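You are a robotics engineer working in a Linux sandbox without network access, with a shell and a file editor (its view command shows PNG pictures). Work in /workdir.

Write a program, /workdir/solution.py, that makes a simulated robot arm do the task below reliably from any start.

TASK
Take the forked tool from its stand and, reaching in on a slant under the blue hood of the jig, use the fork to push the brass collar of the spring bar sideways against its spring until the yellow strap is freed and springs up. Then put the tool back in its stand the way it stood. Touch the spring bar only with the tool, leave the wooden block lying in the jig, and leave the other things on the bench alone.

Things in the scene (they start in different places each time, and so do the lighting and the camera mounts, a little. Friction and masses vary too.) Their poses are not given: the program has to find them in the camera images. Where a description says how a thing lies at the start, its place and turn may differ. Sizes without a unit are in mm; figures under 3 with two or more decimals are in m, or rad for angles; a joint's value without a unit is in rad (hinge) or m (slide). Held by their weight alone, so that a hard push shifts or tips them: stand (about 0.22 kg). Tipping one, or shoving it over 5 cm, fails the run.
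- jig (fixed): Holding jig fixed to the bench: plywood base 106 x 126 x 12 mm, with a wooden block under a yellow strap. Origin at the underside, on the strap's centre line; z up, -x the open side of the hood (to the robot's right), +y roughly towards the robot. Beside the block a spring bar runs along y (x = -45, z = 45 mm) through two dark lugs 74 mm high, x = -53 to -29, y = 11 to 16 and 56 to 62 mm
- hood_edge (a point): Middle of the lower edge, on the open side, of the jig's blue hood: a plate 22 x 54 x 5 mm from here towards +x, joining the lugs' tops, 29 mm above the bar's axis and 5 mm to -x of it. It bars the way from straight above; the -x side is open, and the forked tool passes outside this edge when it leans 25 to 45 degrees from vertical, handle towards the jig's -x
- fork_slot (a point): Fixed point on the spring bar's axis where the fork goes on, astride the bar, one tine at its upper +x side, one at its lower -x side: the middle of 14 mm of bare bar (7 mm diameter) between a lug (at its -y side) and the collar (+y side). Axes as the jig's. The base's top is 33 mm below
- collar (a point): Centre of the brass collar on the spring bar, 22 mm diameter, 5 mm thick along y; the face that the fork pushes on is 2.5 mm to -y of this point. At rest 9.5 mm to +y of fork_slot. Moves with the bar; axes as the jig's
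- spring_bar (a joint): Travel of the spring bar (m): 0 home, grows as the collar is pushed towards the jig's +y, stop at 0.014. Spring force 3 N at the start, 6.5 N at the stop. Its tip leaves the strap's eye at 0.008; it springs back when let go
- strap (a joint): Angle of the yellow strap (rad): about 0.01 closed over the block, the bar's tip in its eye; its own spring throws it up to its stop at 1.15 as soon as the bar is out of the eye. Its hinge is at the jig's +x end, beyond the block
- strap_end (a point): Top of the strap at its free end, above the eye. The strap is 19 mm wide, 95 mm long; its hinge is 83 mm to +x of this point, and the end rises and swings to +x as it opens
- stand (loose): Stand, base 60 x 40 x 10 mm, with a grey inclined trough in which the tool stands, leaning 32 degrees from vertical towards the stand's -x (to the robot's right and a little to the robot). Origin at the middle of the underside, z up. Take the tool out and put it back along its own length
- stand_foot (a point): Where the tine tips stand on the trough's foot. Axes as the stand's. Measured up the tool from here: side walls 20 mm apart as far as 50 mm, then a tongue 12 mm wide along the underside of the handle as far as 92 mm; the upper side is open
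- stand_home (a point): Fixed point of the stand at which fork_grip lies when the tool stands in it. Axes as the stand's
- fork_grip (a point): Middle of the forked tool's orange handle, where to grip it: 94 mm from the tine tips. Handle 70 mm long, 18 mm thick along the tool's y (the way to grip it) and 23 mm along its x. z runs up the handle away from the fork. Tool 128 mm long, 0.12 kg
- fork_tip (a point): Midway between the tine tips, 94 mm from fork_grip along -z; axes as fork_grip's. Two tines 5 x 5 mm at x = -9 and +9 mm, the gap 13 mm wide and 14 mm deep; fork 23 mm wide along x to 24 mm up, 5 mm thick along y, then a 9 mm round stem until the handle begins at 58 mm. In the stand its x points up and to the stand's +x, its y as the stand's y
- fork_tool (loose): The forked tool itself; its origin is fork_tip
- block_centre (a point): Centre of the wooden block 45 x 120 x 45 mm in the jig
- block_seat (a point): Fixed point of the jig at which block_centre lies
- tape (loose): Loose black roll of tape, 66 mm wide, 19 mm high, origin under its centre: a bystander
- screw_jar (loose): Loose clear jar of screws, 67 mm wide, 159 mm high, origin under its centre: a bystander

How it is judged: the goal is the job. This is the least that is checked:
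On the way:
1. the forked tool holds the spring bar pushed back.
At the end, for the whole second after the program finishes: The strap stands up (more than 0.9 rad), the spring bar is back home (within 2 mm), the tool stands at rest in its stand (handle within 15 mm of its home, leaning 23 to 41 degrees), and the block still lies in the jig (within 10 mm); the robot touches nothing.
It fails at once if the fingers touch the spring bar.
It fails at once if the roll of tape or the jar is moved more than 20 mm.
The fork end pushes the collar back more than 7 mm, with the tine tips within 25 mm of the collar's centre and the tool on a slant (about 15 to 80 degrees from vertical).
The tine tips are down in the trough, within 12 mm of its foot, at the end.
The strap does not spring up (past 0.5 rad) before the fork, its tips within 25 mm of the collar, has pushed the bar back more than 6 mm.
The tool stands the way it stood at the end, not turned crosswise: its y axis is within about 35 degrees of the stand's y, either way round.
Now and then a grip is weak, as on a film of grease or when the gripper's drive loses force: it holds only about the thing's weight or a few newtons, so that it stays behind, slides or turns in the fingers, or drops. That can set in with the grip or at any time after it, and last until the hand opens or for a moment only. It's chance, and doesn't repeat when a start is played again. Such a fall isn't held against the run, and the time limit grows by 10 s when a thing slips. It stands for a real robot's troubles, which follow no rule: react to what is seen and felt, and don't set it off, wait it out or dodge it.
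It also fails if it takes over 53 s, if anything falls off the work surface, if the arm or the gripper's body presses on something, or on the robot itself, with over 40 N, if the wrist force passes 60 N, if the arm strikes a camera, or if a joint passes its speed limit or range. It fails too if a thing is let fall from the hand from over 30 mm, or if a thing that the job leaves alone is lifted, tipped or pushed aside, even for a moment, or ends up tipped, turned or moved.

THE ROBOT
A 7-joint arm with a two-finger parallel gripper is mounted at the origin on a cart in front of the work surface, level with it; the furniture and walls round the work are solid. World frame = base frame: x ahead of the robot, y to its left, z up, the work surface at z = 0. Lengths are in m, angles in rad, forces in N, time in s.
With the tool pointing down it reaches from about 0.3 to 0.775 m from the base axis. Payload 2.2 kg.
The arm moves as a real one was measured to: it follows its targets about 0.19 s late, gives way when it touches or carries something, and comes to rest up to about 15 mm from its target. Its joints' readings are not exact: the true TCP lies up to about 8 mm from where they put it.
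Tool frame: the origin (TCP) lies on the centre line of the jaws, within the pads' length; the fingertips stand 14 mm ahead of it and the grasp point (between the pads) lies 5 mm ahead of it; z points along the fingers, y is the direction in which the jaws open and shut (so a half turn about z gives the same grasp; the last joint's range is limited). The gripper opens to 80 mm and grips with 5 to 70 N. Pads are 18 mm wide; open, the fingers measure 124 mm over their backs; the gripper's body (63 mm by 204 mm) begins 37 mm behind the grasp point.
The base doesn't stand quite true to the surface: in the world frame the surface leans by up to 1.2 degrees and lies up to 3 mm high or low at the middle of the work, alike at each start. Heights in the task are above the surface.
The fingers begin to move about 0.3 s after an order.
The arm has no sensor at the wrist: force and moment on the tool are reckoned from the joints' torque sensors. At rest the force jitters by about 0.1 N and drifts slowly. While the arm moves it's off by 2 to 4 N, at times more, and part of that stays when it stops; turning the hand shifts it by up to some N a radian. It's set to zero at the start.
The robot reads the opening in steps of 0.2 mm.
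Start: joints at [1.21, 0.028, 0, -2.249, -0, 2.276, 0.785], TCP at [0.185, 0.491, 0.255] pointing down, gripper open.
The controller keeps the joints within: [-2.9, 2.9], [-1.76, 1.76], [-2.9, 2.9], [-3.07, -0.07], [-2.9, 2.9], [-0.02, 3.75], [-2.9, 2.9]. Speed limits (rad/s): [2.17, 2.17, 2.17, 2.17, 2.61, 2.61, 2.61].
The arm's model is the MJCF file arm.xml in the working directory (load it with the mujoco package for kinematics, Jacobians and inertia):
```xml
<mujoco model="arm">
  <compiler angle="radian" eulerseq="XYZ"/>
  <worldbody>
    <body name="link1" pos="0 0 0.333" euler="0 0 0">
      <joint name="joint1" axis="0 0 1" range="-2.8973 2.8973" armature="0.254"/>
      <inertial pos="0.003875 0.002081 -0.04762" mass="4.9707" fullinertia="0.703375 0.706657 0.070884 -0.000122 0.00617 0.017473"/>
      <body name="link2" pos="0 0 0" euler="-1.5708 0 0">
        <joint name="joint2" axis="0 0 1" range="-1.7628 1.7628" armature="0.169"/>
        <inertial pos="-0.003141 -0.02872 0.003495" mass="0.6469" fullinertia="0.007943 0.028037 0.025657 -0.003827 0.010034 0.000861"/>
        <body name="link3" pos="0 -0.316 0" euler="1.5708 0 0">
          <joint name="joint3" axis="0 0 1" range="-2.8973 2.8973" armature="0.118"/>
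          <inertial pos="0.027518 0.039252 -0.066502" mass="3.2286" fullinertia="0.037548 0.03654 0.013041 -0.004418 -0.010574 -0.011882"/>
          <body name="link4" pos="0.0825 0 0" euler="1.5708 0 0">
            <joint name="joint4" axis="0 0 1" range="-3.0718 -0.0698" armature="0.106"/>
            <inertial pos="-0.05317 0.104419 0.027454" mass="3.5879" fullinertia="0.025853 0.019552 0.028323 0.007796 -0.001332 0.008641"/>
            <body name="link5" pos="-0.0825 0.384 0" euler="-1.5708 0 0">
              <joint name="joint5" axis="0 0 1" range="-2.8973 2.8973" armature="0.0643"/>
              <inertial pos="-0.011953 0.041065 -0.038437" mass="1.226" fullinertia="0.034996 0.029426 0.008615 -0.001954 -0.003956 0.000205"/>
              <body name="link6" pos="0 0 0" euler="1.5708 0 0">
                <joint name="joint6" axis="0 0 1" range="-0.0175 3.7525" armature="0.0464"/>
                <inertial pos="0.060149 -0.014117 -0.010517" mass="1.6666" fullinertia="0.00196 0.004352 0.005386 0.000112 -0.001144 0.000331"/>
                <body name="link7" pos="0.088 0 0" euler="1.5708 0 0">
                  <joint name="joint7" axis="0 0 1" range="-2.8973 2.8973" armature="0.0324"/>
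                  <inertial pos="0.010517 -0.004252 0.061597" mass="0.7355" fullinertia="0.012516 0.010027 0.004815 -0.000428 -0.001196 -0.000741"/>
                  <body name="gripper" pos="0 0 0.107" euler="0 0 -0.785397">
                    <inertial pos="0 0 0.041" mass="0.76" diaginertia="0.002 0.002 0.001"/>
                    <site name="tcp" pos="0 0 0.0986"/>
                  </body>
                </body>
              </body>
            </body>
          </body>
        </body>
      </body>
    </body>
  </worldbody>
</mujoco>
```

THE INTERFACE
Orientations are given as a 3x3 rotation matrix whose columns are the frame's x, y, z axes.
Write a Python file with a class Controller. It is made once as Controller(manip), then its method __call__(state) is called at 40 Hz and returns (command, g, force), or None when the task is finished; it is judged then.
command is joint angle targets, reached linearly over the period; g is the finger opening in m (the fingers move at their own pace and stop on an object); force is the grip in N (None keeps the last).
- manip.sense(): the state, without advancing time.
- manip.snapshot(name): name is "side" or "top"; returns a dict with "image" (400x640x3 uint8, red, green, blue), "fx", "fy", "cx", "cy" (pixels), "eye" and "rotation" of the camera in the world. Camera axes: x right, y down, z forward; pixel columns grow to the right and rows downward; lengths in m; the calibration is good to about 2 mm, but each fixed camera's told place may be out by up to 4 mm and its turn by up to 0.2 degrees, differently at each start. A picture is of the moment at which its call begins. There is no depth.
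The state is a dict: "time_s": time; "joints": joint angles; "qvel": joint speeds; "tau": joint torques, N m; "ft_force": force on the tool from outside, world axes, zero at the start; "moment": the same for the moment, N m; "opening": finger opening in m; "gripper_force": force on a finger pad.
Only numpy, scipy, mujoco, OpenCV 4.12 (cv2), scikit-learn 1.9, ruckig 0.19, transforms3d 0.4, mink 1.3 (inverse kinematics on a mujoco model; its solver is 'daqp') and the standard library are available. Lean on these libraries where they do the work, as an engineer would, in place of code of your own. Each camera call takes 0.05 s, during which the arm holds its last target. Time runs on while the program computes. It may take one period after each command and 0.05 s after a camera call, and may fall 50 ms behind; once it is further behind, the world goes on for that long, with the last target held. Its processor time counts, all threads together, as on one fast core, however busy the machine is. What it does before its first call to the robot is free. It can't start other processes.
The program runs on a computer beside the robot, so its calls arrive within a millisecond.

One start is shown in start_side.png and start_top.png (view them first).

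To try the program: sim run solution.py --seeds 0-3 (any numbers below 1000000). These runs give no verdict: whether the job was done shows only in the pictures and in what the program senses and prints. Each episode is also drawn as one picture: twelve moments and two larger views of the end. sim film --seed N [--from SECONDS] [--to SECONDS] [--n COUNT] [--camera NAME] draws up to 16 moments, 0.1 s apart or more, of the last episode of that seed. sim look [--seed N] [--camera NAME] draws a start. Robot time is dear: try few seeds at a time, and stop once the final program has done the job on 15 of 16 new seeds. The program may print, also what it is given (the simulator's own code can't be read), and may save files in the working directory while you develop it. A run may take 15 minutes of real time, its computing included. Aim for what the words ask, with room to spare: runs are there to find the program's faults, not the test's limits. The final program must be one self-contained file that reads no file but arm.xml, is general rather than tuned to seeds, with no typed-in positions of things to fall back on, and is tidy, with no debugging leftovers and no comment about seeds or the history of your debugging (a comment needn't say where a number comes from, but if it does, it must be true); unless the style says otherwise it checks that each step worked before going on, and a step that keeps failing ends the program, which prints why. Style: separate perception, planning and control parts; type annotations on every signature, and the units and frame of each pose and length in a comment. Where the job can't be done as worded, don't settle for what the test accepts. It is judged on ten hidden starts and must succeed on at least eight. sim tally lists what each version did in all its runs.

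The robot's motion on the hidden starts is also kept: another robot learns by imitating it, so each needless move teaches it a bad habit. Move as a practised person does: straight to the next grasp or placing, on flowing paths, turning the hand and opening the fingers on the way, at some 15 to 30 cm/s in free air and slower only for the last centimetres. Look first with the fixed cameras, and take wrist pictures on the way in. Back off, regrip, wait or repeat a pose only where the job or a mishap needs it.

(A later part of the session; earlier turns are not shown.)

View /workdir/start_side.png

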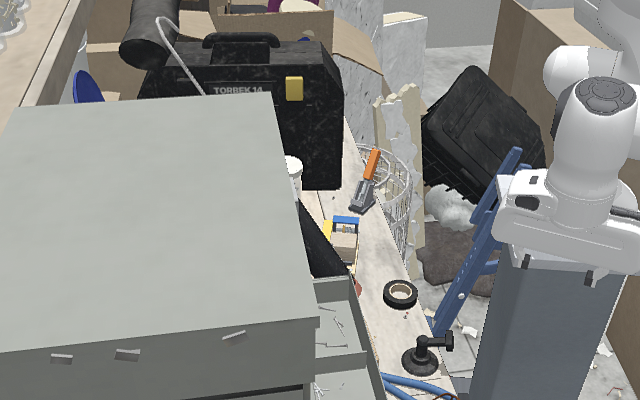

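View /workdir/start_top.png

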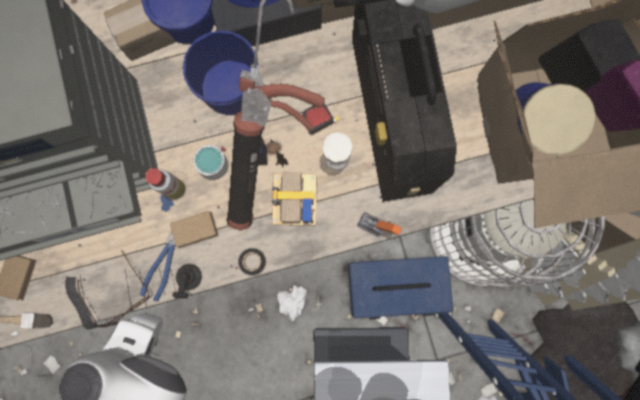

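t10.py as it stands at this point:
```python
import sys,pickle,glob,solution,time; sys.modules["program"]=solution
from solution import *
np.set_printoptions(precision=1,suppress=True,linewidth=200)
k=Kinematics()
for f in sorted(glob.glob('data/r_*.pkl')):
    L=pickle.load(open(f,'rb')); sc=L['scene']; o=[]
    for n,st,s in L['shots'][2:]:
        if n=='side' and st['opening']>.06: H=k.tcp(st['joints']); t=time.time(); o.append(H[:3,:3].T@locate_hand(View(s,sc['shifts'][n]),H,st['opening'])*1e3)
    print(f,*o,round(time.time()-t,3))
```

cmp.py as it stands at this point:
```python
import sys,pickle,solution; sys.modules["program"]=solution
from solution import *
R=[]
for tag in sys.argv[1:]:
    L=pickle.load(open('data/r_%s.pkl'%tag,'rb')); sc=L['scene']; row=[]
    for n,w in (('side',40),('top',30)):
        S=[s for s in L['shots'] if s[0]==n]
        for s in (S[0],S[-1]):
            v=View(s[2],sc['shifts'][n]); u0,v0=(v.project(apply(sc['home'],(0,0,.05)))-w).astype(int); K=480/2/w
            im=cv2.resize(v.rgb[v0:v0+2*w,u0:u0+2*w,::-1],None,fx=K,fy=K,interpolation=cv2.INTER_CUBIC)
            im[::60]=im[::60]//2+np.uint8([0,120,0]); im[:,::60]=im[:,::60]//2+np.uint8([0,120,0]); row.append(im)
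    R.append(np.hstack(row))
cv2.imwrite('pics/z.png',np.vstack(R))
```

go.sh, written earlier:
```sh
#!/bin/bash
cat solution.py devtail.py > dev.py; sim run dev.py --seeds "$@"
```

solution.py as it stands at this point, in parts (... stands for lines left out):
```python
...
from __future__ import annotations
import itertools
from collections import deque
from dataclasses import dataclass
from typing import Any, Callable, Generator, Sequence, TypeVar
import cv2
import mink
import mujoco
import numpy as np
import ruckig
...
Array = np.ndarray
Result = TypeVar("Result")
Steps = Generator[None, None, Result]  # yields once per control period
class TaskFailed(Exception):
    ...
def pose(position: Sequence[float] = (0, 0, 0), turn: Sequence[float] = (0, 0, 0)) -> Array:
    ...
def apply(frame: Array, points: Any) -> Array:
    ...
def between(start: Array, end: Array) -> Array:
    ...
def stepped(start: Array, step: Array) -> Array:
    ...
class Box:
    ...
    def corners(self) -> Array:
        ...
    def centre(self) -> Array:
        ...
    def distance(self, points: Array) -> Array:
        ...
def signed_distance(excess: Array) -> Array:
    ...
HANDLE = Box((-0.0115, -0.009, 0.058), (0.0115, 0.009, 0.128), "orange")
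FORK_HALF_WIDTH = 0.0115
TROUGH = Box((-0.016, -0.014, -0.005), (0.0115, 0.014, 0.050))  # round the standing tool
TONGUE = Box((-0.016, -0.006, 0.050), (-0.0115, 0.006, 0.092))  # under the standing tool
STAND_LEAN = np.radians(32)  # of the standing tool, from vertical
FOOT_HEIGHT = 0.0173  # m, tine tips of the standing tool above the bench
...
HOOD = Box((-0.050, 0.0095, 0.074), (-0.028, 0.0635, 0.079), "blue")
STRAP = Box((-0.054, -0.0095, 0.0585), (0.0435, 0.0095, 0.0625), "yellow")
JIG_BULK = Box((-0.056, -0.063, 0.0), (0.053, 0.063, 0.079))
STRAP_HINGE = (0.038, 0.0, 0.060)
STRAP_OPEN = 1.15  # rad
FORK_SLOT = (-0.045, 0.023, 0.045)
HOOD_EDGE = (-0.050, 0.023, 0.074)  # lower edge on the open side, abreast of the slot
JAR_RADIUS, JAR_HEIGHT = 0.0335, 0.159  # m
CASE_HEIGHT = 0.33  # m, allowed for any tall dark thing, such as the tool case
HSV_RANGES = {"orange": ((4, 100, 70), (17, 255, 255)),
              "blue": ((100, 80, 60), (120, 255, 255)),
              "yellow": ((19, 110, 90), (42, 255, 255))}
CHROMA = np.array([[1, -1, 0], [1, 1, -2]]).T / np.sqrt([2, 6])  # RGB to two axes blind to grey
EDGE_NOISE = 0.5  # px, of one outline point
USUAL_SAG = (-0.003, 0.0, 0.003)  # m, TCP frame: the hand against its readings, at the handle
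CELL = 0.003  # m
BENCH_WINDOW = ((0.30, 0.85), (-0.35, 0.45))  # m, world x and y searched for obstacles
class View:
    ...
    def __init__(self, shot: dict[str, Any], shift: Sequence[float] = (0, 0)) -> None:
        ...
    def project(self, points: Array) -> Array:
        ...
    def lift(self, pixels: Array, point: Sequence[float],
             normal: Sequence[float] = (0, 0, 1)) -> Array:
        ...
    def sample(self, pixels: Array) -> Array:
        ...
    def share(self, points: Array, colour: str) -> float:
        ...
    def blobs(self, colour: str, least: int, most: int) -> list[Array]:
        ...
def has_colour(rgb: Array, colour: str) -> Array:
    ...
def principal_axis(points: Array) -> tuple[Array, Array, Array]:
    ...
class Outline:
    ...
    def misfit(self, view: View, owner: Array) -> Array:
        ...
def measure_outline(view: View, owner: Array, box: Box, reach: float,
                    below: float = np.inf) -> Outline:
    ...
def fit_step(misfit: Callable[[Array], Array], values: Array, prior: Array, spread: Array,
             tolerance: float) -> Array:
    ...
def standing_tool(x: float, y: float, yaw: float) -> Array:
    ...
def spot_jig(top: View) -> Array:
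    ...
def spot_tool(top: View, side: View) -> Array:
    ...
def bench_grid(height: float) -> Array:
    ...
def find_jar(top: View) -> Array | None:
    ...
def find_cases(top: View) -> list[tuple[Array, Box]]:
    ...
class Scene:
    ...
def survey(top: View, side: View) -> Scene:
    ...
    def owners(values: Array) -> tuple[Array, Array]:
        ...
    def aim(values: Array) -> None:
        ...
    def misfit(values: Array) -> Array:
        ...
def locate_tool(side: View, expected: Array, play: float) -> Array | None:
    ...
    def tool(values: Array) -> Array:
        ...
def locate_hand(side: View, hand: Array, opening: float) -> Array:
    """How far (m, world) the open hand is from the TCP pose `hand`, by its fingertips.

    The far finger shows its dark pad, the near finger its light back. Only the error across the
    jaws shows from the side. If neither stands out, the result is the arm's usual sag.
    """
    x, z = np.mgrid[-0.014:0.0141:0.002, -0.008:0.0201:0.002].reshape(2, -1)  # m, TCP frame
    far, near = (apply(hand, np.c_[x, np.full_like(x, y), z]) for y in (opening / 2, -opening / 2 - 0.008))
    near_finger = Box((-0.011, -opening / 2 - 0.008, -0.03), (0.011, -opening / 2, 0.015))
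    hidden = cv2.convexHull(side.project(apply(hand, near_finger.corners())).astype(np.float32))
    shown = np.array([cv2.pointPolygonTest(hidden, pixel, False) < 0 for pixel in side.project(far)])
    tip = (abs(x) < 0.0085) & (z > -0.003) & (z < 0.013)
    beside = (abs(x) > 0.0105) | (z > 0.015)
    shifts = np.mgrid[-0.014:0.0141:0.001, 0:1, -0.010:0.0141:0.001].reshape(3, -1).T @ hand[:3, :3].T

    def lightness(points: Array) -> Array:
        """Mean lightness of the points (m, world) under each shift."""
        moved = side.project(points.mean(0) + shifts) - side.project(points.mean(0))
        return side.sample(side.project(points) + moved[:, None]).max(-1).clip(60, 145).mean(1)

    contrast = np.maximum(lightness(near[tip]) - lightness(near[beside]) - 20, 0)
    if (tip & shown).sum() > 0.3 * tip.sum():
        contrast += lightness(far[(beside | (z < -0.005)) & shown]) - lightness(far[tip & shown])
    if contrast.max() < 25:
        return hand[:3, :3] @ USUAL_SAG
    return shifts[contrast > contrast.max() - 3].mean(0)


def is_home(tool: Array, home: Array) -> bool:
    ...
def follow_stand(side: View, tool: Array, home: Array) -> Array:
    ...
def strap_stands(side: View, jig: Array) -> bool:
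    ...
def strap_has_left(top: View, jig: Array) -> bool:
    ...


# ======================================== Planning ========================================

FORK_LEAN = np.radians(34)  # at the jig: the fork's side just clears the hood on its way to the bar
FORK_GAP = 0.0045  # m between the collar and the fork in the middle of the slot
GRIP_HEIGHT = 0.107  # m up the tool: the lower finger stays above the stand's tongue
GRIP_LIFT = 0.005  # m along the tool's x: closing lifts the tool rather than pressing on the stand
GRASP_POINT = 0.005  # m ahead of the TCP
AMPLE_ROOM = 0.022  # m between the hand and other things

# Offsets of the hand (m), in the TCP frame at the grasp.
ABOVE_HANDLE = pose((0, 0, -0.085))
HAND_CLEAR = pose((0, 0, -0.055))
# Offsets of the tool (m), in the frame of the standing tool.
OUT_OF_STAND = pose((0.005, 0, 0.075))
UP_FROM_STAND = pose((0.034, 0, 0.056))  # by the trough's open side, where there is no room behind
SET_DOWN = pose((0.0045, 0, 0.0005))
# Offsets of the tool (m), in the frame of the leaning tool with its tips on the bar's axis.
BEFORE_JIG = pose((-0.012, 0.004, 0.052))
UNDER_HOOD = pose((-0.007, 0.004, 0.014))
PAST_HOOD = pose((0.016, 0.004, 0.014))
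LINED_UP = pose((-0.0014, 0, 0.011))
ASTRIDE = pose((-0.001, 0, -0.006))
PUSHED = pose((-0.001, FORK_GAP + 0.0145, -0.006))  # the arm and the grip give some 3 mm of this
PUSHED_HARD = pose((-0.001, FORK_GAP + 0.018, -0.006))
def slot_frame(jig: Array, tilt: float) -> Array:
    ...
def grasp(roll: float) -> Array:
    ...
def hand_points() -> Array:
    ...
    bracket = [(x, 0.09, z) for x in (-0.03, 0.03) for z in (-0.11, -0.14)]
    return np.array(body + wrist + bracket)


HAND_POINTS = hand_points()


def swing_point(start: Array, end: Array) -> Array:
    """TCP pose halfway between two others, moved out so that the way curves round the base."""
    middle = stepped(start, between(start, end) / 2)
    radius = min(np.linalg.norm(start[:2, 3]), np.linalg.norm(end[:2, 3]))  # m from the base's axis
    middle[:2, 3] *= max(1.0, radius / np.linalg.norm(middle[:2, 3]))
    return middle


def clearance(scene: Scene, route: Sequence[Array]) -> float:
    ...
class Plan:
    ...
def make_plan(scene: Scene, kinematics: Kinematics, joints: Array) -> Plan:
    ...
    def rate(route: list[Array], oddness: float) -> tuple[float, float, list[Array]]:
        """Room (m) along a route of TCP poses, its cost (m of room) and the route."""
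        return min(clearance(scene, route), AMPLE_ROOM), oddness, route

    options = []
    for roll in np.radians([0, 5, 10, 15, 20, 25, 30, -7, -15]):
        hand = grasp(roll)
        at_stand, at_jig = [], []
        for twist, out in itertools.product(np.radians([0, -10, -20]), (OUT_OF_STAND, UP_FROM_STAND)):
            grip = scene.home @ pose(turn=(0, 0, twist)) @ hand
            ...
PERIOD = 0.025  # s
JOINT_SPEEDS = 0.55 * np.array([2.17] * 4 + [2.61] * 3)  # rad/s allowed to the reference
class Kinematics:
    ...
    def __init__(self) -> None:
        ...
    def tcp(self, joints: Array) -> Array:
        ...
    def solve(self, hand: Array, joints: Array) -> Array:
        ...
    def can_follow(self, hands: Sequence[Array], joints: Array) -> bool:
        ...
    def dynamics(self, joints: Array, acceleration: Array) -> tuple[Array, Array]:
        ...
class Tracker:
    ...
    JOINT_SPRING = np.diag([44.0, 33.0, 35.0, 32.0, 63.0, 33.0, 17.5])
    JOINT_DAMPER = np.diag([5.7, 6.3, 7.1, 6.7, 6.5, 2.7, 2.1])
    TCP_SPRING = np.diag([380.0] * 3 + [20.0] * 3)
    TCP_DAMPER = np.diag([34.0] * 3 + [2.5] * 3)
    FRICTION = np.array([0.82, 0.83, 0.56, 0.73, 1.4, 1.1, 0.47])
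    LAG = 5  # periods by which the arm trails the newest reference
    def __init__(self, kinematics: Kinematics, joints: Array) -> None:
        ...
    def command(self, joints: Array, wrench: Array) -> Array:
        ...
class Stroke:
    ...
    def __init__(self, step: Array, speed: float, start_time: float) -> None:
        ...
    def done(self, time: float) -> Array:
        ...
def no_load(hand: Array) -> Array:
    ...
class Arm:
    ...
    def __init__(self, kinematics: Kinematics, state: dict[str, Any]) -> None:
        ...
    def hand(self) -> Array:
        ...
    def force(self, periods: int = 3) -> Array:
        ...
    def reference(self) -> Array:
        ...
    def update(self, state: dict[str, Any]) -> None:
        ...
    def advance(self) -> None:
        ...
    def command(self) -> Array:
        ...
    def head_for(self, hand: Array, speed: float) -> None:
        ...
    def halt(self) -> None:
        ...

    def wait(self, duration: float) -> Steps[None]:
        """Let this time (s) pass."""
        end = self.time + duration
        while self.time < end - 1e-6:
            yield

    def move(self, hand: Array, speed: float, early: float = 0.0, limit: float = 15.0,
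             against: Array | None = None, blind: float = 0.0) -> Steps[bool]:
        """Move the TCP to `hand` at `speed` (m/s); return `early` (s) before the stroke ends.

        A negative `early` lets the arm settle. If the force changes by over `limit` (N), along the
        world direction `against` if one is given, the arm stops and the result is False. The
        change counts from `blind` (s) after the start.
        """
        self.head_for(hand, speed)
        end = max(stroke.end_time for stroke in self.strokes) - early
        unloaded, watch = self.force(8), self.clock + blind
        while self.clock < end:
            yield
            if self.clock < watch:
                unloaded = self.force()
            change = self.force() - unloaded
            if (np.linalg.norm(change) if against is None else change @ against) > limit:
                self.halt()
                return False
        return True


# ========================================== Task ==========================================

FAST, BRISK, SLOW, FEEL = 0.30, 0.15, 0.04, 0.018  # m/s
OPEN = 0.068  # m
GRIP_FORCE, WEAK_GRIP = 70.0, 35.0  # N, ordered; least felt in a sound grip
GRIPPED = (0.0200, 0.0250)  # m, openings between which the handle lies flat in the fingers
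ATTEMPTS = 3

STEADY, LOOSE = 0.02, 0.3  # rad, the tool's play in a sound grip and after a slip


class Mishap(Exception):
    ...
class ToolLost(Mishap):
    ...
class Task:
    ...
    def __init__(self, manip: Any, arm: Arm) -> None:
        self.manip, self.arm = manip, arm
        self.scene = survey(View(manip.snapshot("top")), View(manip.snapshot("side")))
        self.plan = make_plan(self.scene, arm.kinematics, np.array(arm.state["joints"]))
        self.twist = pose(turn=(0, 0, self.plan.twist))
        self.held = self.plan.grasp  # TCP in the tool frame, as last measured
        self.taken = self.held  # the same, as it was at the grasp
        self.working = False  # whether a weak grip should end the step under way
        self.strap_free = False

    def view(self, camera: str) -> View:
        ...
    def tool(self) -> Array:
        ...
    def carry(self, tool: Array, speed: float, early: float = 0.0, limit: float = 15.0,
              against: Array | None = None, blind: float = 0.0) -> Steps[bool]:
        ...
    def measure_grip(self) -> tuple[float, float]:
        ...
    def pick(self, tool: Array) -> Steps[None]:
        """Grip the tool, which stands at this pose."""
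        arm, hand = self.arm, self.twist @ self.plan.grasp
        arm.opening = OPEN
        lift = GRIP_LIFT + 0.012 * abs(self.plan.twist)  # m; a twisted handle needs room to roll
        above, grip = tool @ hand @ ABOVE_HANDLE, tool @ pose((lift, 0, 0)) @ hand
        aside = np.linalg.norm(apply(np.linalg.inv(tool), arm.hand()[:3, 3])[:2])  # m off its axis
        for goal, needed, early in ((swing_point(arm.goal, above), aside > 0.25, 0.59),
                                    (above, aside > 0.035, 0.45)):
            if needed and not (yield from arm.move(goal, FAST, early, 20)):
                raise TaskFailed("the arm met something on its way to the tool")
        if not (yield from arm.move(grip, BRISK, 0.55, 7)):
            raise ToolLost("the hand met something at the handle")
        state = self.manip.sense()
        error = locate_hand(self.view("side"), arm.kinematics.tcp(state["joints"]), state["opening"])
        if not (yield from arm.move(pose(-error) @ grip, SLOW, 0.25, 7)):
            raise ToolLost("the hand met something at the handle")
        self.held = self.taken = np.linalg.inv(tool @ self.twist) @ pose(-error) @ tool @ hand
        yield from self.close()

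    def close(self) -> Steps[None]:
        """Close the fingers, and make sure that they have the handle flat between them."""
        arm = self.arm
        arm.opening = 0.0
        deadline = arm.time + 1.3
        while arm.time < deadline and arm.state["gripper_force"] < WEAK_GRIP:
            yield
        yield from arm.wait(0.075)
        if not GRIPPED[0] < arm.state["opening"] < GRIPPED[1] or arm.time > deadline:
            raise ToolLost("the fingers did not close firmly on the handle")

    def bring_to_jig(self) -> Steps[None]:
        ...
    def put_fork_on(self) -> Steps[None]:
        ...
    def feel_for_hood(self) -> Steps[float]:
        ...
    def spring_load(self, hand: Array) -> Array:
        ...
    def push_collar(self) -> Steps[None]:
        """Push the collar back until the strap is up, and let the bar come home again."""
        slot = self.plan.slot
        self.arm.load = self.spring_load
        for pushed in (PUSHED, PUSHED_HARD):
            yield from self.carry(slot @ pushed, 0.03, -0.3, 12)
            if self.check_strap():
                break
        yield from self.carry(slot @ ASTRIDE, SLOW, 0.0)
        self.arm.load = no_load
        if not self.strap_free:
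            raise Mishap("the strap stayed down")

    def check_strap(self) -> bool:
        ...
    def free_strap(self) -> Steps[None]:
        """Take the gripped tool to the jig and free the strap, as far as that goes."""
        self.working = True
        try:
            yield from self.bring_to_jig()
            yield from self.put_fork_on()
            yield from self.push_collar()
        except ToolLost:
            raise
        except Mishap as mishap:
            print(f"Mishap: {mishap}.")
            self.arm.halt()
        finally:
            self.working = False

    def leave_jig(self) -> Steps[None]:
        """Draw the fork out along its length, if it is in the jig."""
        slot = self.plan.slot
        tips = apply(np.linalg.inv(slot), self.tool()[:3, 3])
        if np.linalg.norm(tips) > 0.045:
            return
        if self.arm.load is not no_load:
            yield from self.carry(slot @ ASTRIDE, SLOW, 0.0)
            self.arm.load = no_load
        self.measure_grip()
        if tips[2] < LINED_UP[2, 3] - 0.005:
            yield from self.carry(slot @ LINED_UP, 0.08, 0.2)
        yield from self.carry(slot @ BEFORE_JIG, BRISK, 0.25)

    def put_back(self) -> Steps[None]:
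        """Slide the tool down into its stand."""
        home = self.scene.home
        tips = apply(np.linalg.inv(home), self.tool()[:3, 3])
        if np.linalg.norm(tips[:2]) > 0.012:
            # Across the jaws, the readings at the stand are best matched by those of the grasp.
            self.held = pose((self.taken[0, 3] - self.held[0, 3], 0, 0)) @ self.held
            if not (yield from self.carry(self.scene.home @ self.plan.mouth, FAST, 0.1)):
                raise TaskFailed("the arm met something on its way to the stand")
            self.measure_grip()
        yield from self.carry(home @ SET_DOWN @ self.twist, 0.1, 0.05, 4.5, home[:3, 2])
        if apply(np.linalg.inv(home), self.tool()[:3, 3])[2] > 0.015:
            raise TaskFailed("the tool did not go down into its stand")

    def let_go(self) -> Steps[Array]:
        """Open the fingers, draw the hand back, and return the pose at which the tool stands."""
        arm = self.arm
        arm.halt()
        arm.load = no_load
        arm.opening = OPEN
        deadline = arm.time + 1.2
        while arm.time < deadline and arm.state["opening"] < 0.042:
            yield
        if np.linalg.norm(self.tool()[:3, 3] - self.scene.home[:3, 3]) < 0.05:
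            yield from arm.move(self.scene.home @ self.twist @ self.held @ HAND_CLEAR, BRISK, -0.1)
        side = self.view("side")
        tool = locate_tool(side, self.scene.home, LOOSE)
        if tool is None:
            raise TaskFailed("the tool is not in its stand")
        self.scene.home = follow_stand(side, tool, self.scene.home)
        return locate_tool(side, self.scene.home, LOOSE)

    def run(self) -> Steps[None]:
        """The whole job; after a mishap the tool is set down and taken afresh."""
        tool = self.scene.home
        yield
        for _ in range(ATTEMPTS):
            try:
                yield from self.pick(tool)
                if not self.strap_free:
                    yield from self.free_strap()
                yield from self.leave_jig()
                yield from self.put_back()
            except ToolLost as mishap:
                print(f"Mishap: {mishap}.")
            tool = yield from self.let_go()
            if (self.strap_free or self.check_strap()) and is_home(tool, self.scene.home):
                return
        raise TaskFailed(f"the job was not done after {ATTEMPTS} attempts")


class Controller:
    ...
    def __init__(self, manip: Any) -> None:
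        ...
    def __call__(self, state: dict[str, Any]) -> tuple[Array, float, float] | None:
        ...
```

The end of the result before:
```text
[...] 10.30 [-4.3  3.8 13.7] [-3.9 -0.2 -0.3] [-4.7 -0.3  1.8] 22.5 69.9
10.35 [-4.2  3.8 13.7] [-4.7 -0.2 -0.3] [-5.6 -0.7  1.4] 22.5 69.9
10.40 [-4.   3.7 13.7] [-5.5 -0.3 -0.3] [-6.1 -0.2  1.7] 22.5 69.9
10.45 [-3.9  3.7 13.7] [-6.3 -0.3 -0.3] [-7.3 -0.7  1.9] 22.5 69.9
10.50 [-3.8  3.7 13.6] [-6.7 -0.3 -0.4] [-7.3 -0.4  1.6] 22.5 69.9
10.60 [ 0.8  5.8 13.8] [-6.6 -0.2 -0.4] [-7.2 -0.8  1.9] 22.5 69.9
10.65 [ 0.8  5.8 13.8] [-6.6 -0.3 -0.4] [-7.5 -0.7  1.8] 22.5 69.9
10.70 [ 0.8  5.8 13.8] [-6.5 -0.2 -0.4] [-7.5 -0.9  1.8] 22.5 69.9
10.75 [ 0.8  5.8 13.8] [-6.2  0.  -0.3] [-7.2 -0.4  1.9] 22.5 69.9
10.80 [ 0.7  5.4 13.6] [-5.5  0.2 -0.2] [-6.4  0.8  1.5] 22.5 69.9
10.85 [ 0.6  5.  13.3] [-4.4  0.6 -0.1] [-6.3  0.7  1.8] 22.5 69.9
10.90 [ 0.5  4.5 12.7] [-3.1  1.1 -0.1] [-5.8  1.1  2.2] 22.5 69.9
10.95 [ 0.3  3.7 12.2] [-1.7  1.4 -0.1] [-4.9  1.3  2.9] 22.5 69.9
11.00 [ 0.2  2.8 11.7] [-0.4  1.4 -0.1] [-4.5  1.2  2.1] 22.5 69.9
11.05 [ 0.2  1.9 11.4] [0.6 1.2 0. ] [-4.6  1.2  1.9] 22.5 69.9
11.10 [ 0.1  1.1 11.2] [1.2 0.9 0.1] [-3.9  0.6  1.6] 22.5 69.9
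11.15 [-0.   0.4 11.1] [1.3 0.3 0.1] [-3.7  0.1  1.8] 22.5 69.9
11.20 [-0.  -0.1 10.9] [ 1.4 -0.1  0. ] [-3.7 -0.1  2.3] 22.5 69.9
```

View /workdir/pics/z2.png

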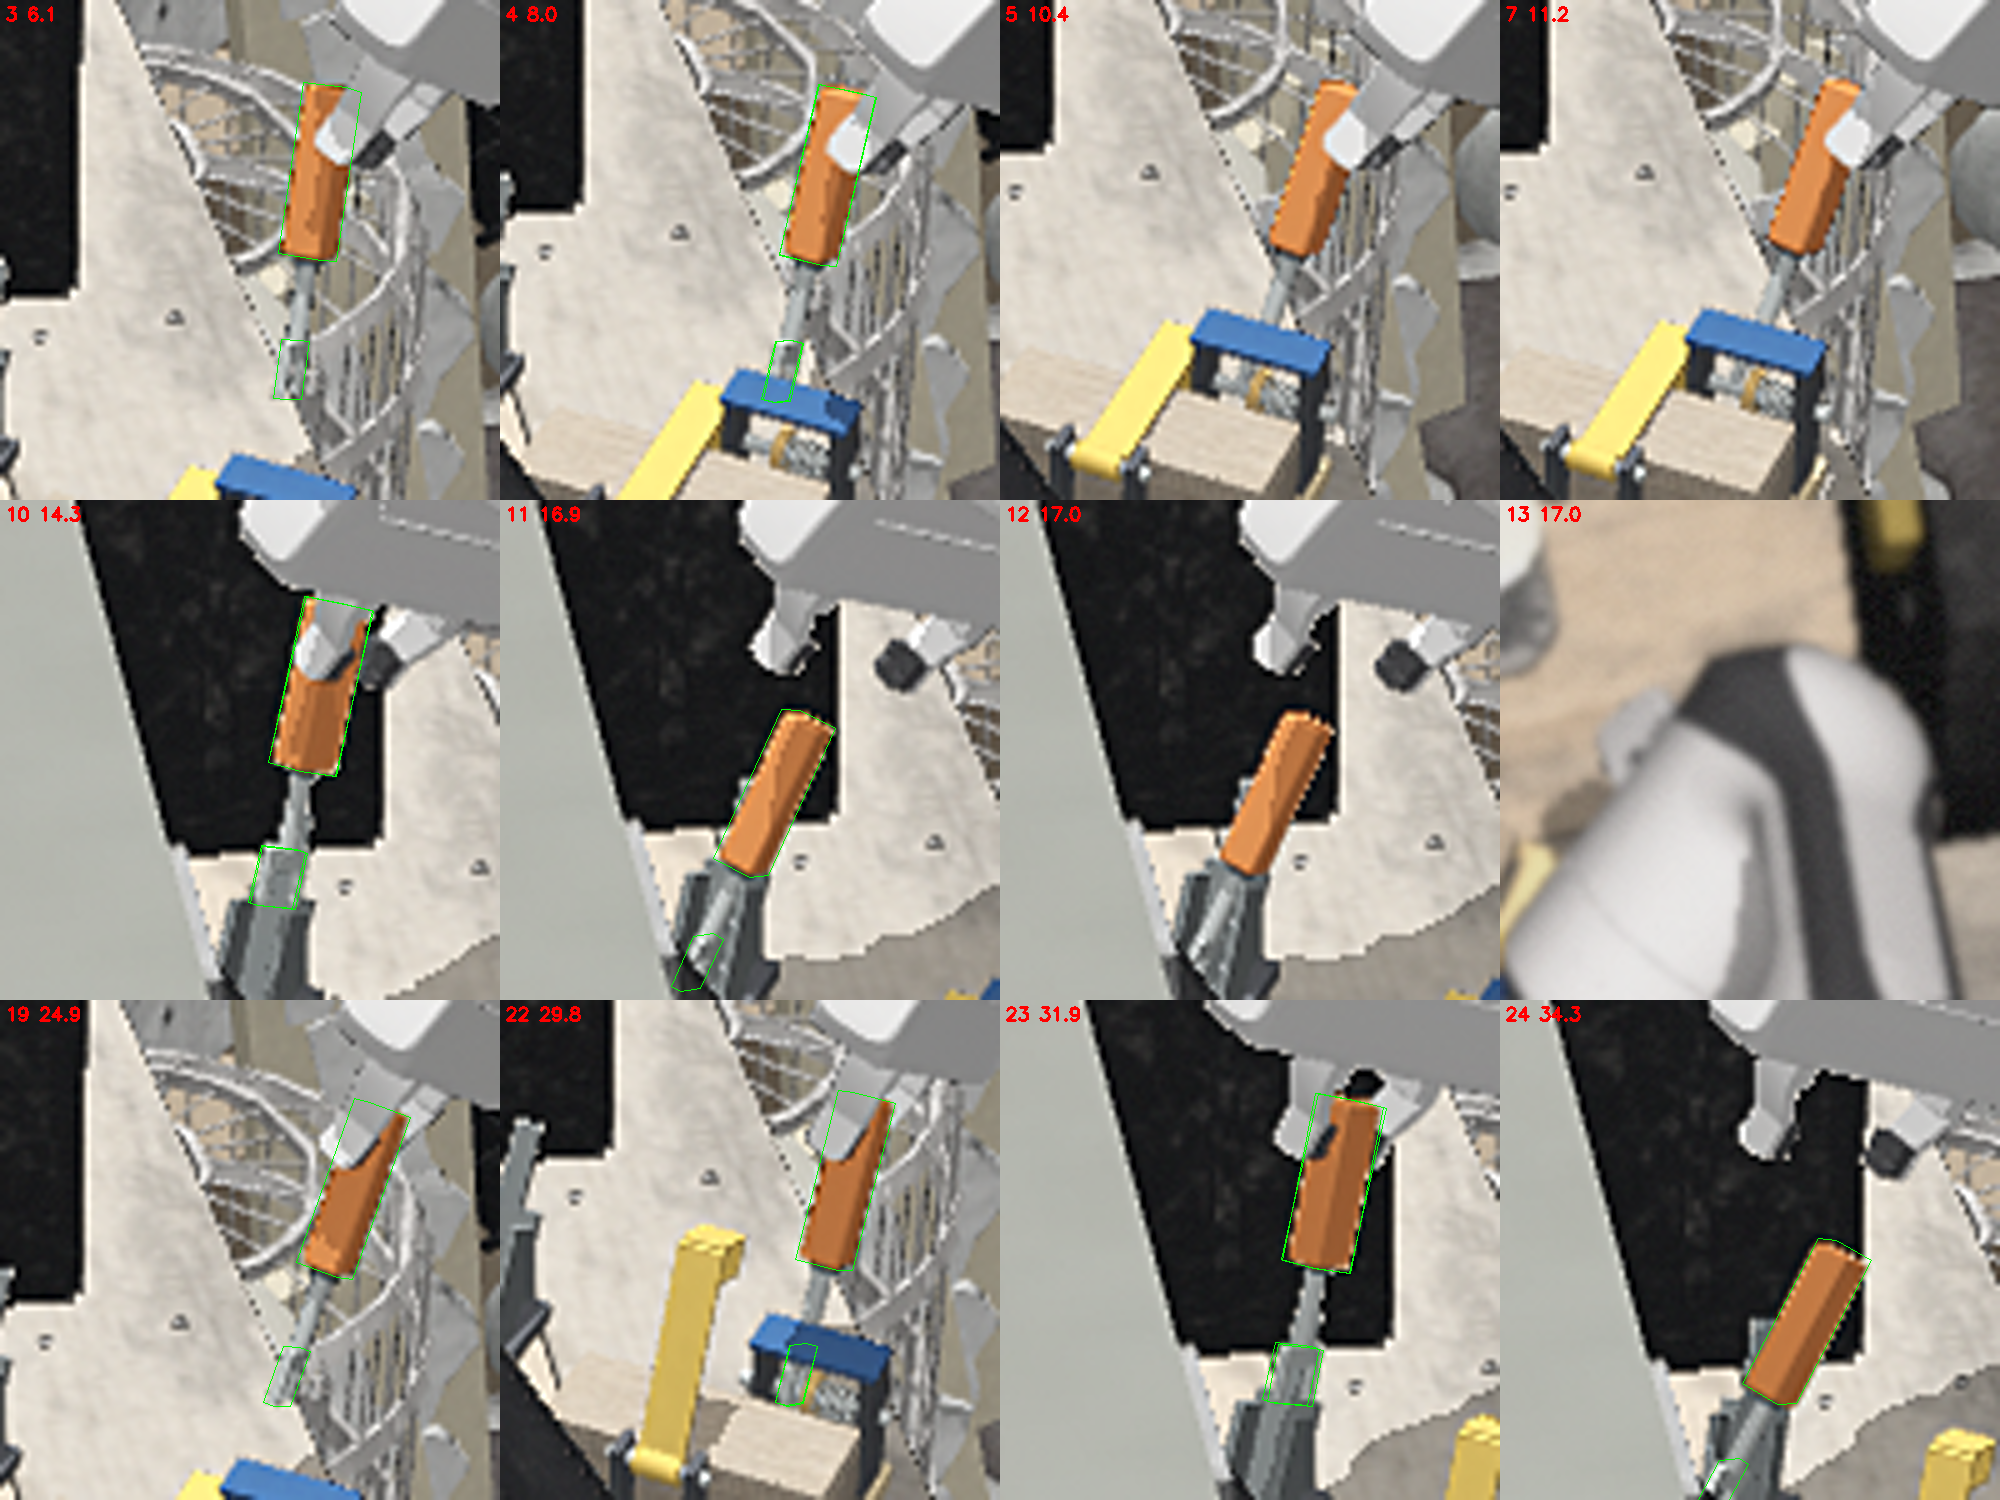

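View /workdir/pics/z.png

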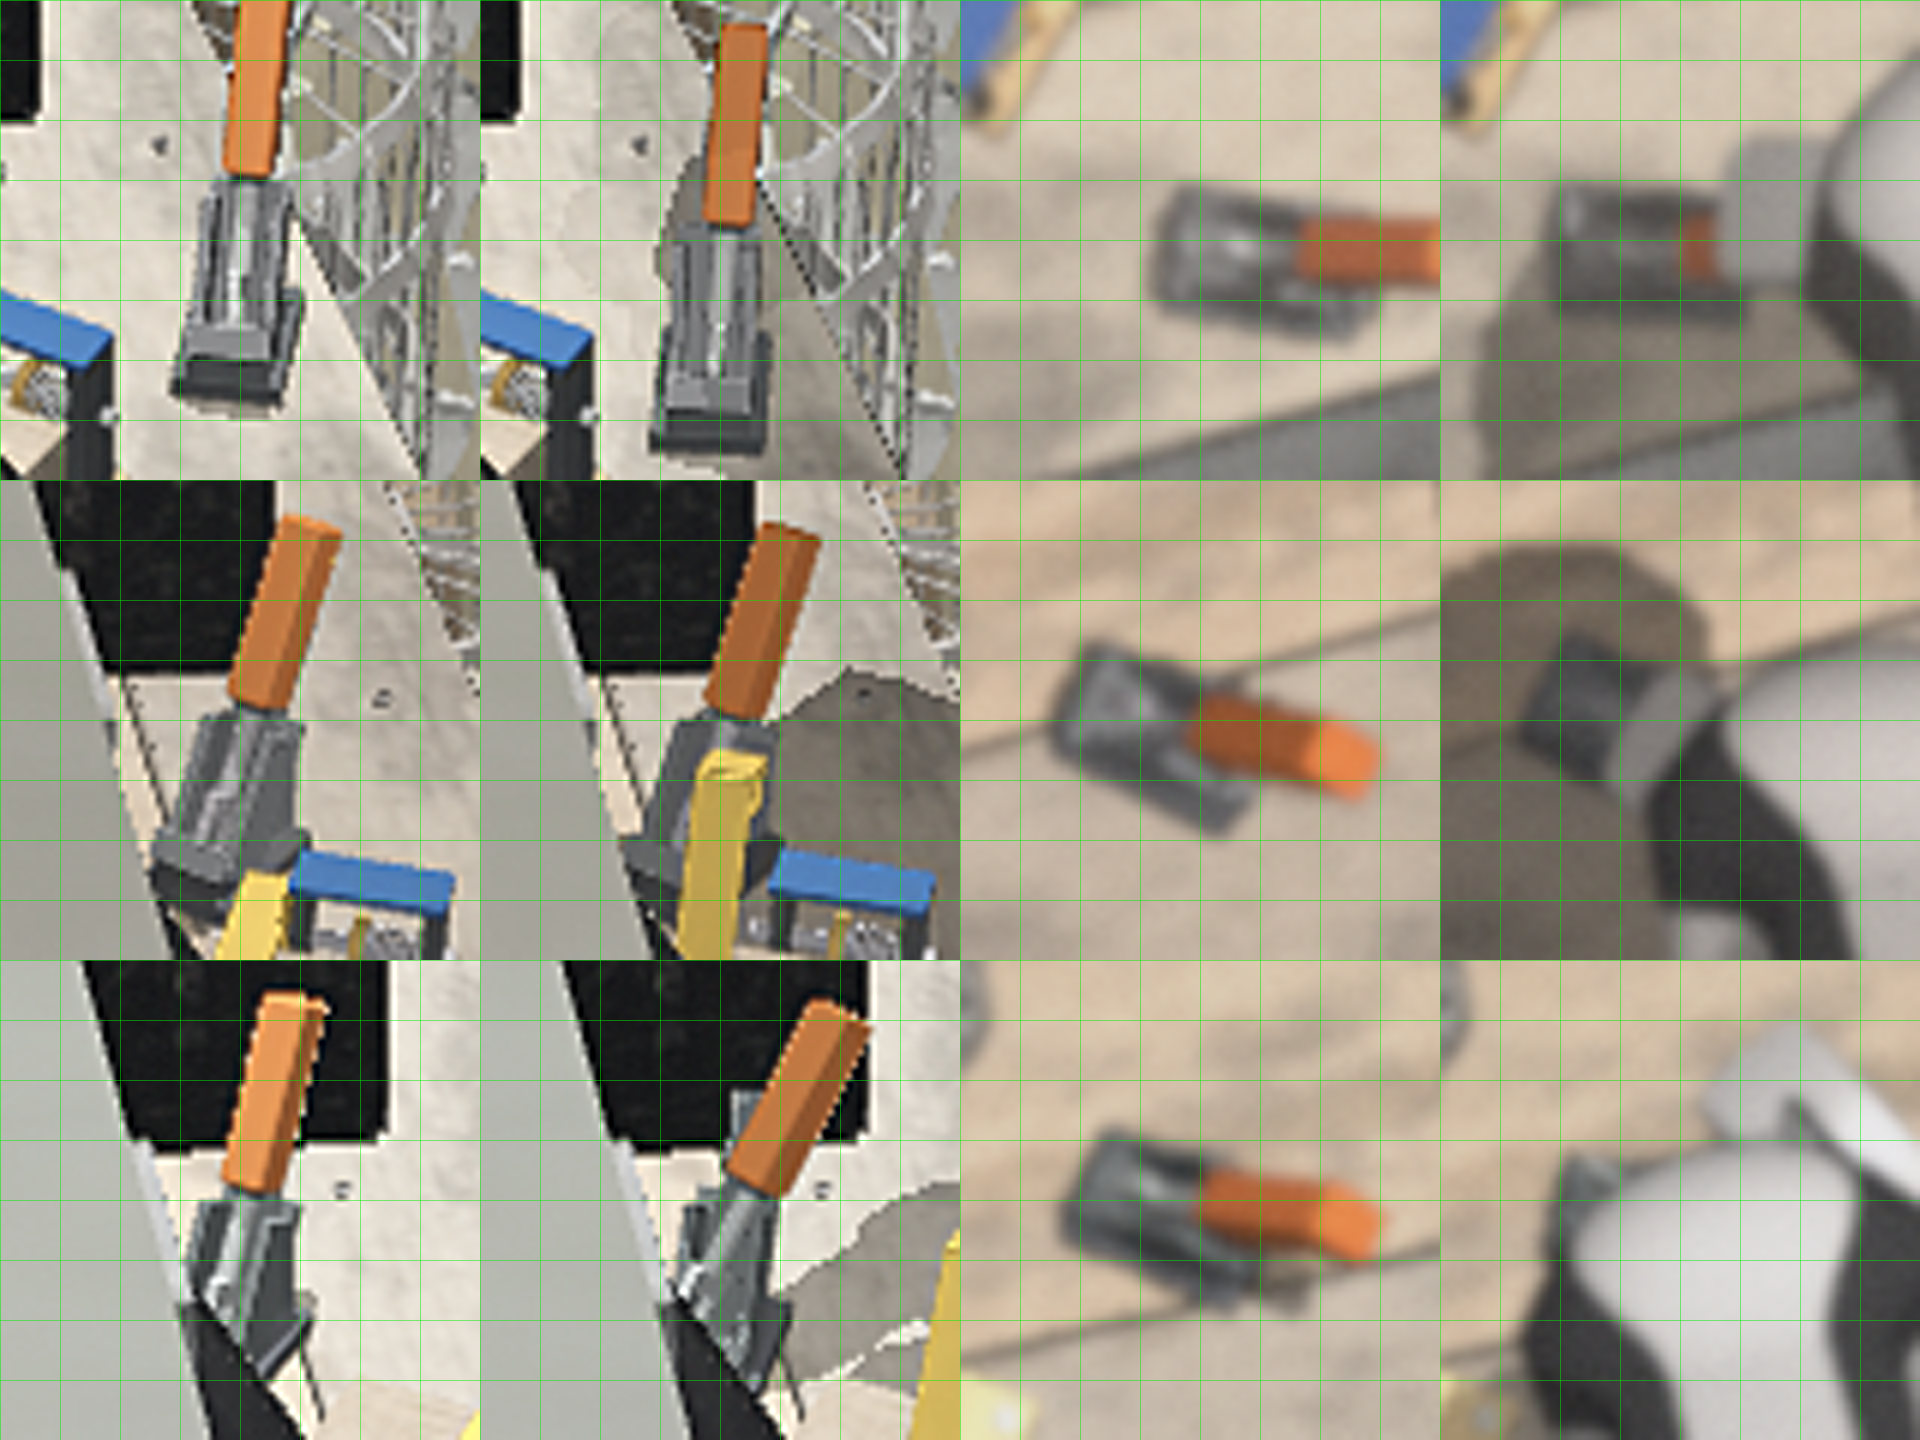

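```bash
cd /workdir; python - <<'E'
s=open('solution.py').read()
def rep(a,b):
    global s
    assert s.count(a)==1,(a,s.count(a)); s=s.replace(a,b)
def section(a,b,new):
    global s
    i=s.index(a); j=s.index(b,i); s=s[:i]+new+s[j:]
rep("for y in (opening / 2, -opening / 2 - 0.008))","for y in (opening / 2, -opening / 2 - 0.012))")
rep("Box((-0.011, -opening / 2 - 0.008,","Box((-0.011, -opening / 2 - 0.012,")
rep("GRIP_LIFT = 0.005 ","GRIP_LIFT = 0.0025 ")
rep("SET_DOWN = pose((0.0045, 0, 0.0005))","SET_DOWN = pose((GRIP_LIFT, 0, -0.0005))")
rep('''def swing_point''','''def twisted(twist: float) -> Array:
    """Pose, in the standing tool's frame, of the tool rolled on the tongue by `twist` (rad)."""
    return pose((0.009 * abs(np.sin(twist)), 0.012 * np.sin(twist), 0), (0, 0, twist))


def swing_point''')
rep("grip = scene.home @ pose(turn=(0, 0, twist)) @ hand","grip = scene.home @ twisted(twist) @ hand")
rep("self.twist = pose(turn=(0, 0, self.plan.twist))","self.twist = twisted(self.plan.twist)")
rep("        lift = GRIP_LIFT + 0.012 * abs(self.plan.twist)  # m; a twisted handle needs room to roll\n","")
rep("pose((lift, 0, 0))","pose((GRIP_LIFT, 0, 0))")
rep("SLOW, 0.25, 7)","SLOW, 0.35, 7)")
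rep('''        """Close the fingers, and make sure that they have the handle flat between them."""
        arm = self.arm
        arm.opening = 0.0
        deadline = arm.time + 1.3
''','''        """Close the fingers, and make sure that they have the handle flat between them.

        The last millimetres are slow: they square the tool to the pads, which would flick the stand.
        """
        arm = self.arm
        arm.opening = NEARLY_SHUT
        yield from arm.wait(0.38)
        yield from arm.ease_fingers(0.0215, 0.4)
        arm.opening = 0.0
        deadline = arm.time + 0.9
''')
rep('''        arm.load = no_load
        arm.opening = OPEN
''','''        arm.load = no_load
        arm.opening = arm.state["opening"]
        yield from arm.ease_fingers(0.032, 0.25)
        arm.opening = OPEN
''')
rep('''    def move(self, hand''','''    def ease_fingers(self, opening: float, duration: float) -> Steps[None]:
        """Change the ordered opening (m) evenly over this time (s)."""
        for self.opening in np.linspace(self.opening, opening, round(duration / PERIOD)):
            yield

    def move(self, hand''')
rep("OPEN = 0.068  # m\n","OPEN, NEARLY_SHUT = 0.068, 0.029  # m\n")
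rep("self.carry(home @ SET_DOWN @ self.twist, 0.1, 0.05,","self.carry(home @ SET_DOWN @ self.twist, 0.1, 0.1,")
rep('''        arm.halt()
        arm.load = no_load''','''        arm.load = no_load''')
rep('''            except ToolLost as mishap:
                print(f"Mishap: {mishap}.")
''','''            except ToolLost as mishap:
                print(f"Mishap: {mishap}.")
                self.arm.halt()
''')
open('solution.py','w').write(s)
E
python t10.py | grep -E '483|546|527'; ./go.sh 12,15 | grep -v drawn; python cmp.py 574_199 483_216
```

View /workdir/pics/z.png

```text
data/r_483_216.pkl [-8.5  0.   3. ] [-6.5  0.   3.5] [-6.7 -0.   3. ] [-5.6 -0.   3.2] [-8.5 -0.   3. ] [-8.5 -0.   3. ] [-9.3  0.   2.7] [-9.5  0.   3. ] [-9.5  0.   3. ] 0.019
data/r_527_226.pkl [-5.   0.   4.5] [-5.  -0.   4.5] [-5.  -0.   4.5] 0.022
data/r_546_215.pkl [-5.5  0.   4.8] [-6.   0.   4.5] [-6.   0.   4.5] 0.02
seed 12: ran (17.67 s, 0.17 s of it while the program computed)
  peaks (forces smoothed over 0.04 s; joint_speed as a share of its limit): {'wrist_N': 5.5, 'joint_speed': 0.64}
  printed:
    0.00 483_216 home [583.3 115.1  17.8]
    0.00 roll 25 twist -20 tilt 0
    3.00 hand [-9.   0.   2.7]
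    6.28 look 3 [ 0.  -4.2  1.9  1.8  0.  -0. ]
    7.90 contact [-0.6 -2.3 -2.9]
    8.05 hood x err -0.3 stall 5.2
    8.05 look 4 [ 0.   0.8  0.8  1.  -0.  -0. ]
    11.25 look 6 [ 0.  -0.2  0.1  0.3 -0.  -0. ]
    13.55 wide 7 [ 0.   9.3 -3.2  2.9  0.   0. ]
    13.55 look 7 [ 0.   7.  -3.1  1.1  0.   0. ]
    16.23 end held [-0.  10.5 -6.3  4.2 -0.  -0. ]
    strap True True
seed 15: ran (16.77 s, 0.09 s of it while the program computed)
  peaks (forces smoothed over 0.04 s; joint_speed as a share of its limit): {'wrist_N': 5.61, 'joint_speed': 0.38}
  printed:
    0.00 574_199 home [453.8 114.6  16.5]
    0.00 roll 0 twist 0 tilt 0
    2.74 hand [-3. -0.  3.]
    5.64 wide 3 [-0.   5.1  0.2  1.6 -0.   0. ]
    5.64 look 3 [-0.   3.9  0.2  0.7  0.   0. ]
    7.39 contact [-1.9 -5.6 -1.7]
    7.54 hood x err 2.6 stall 5.0
    7.54 look 4 [ 0.  -1.1 -0.4  0.  -0.  -0. ]
    10.72 look 7 [ 0.  -0.3 -0.1 -0.1  0.   0. ]
    12.52 look 8 [-0.  -2.4 -1.7 -0.4 -0.  -0. ]
    15.32 end held [ 0.   3.2 -5.   0.3  0.  -0. ]
    strap False True
2 run
```

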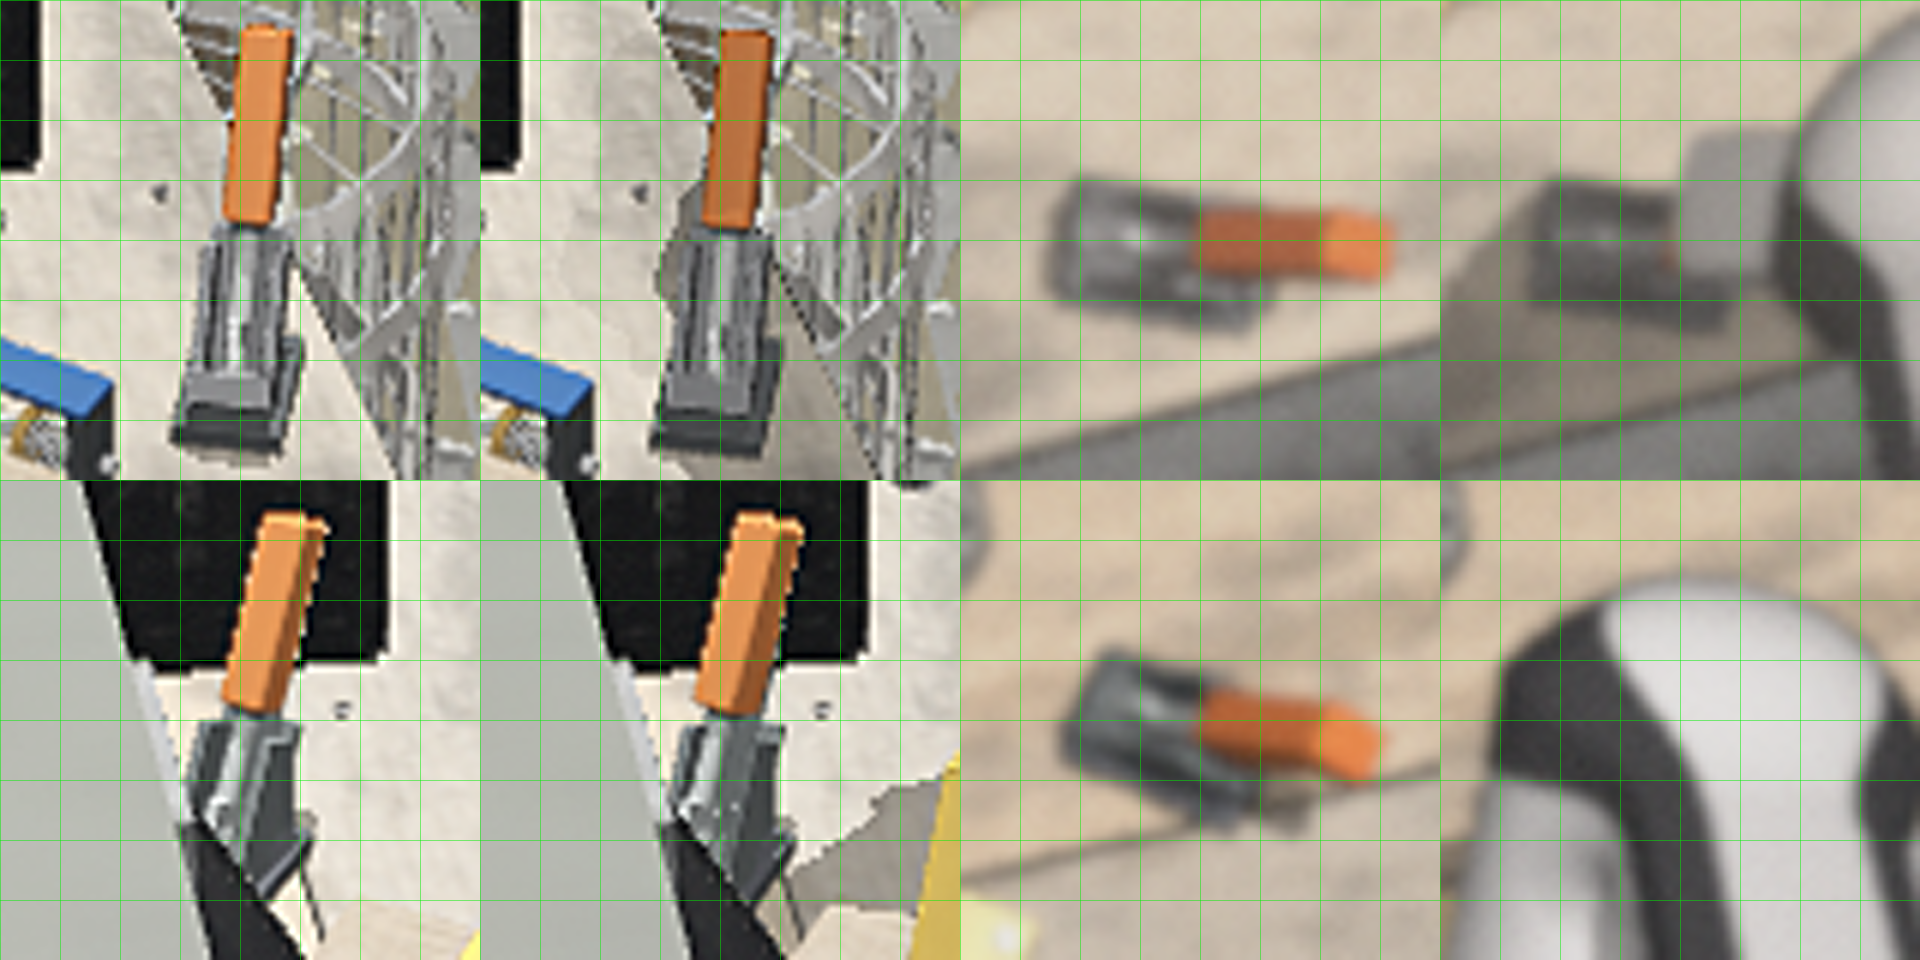

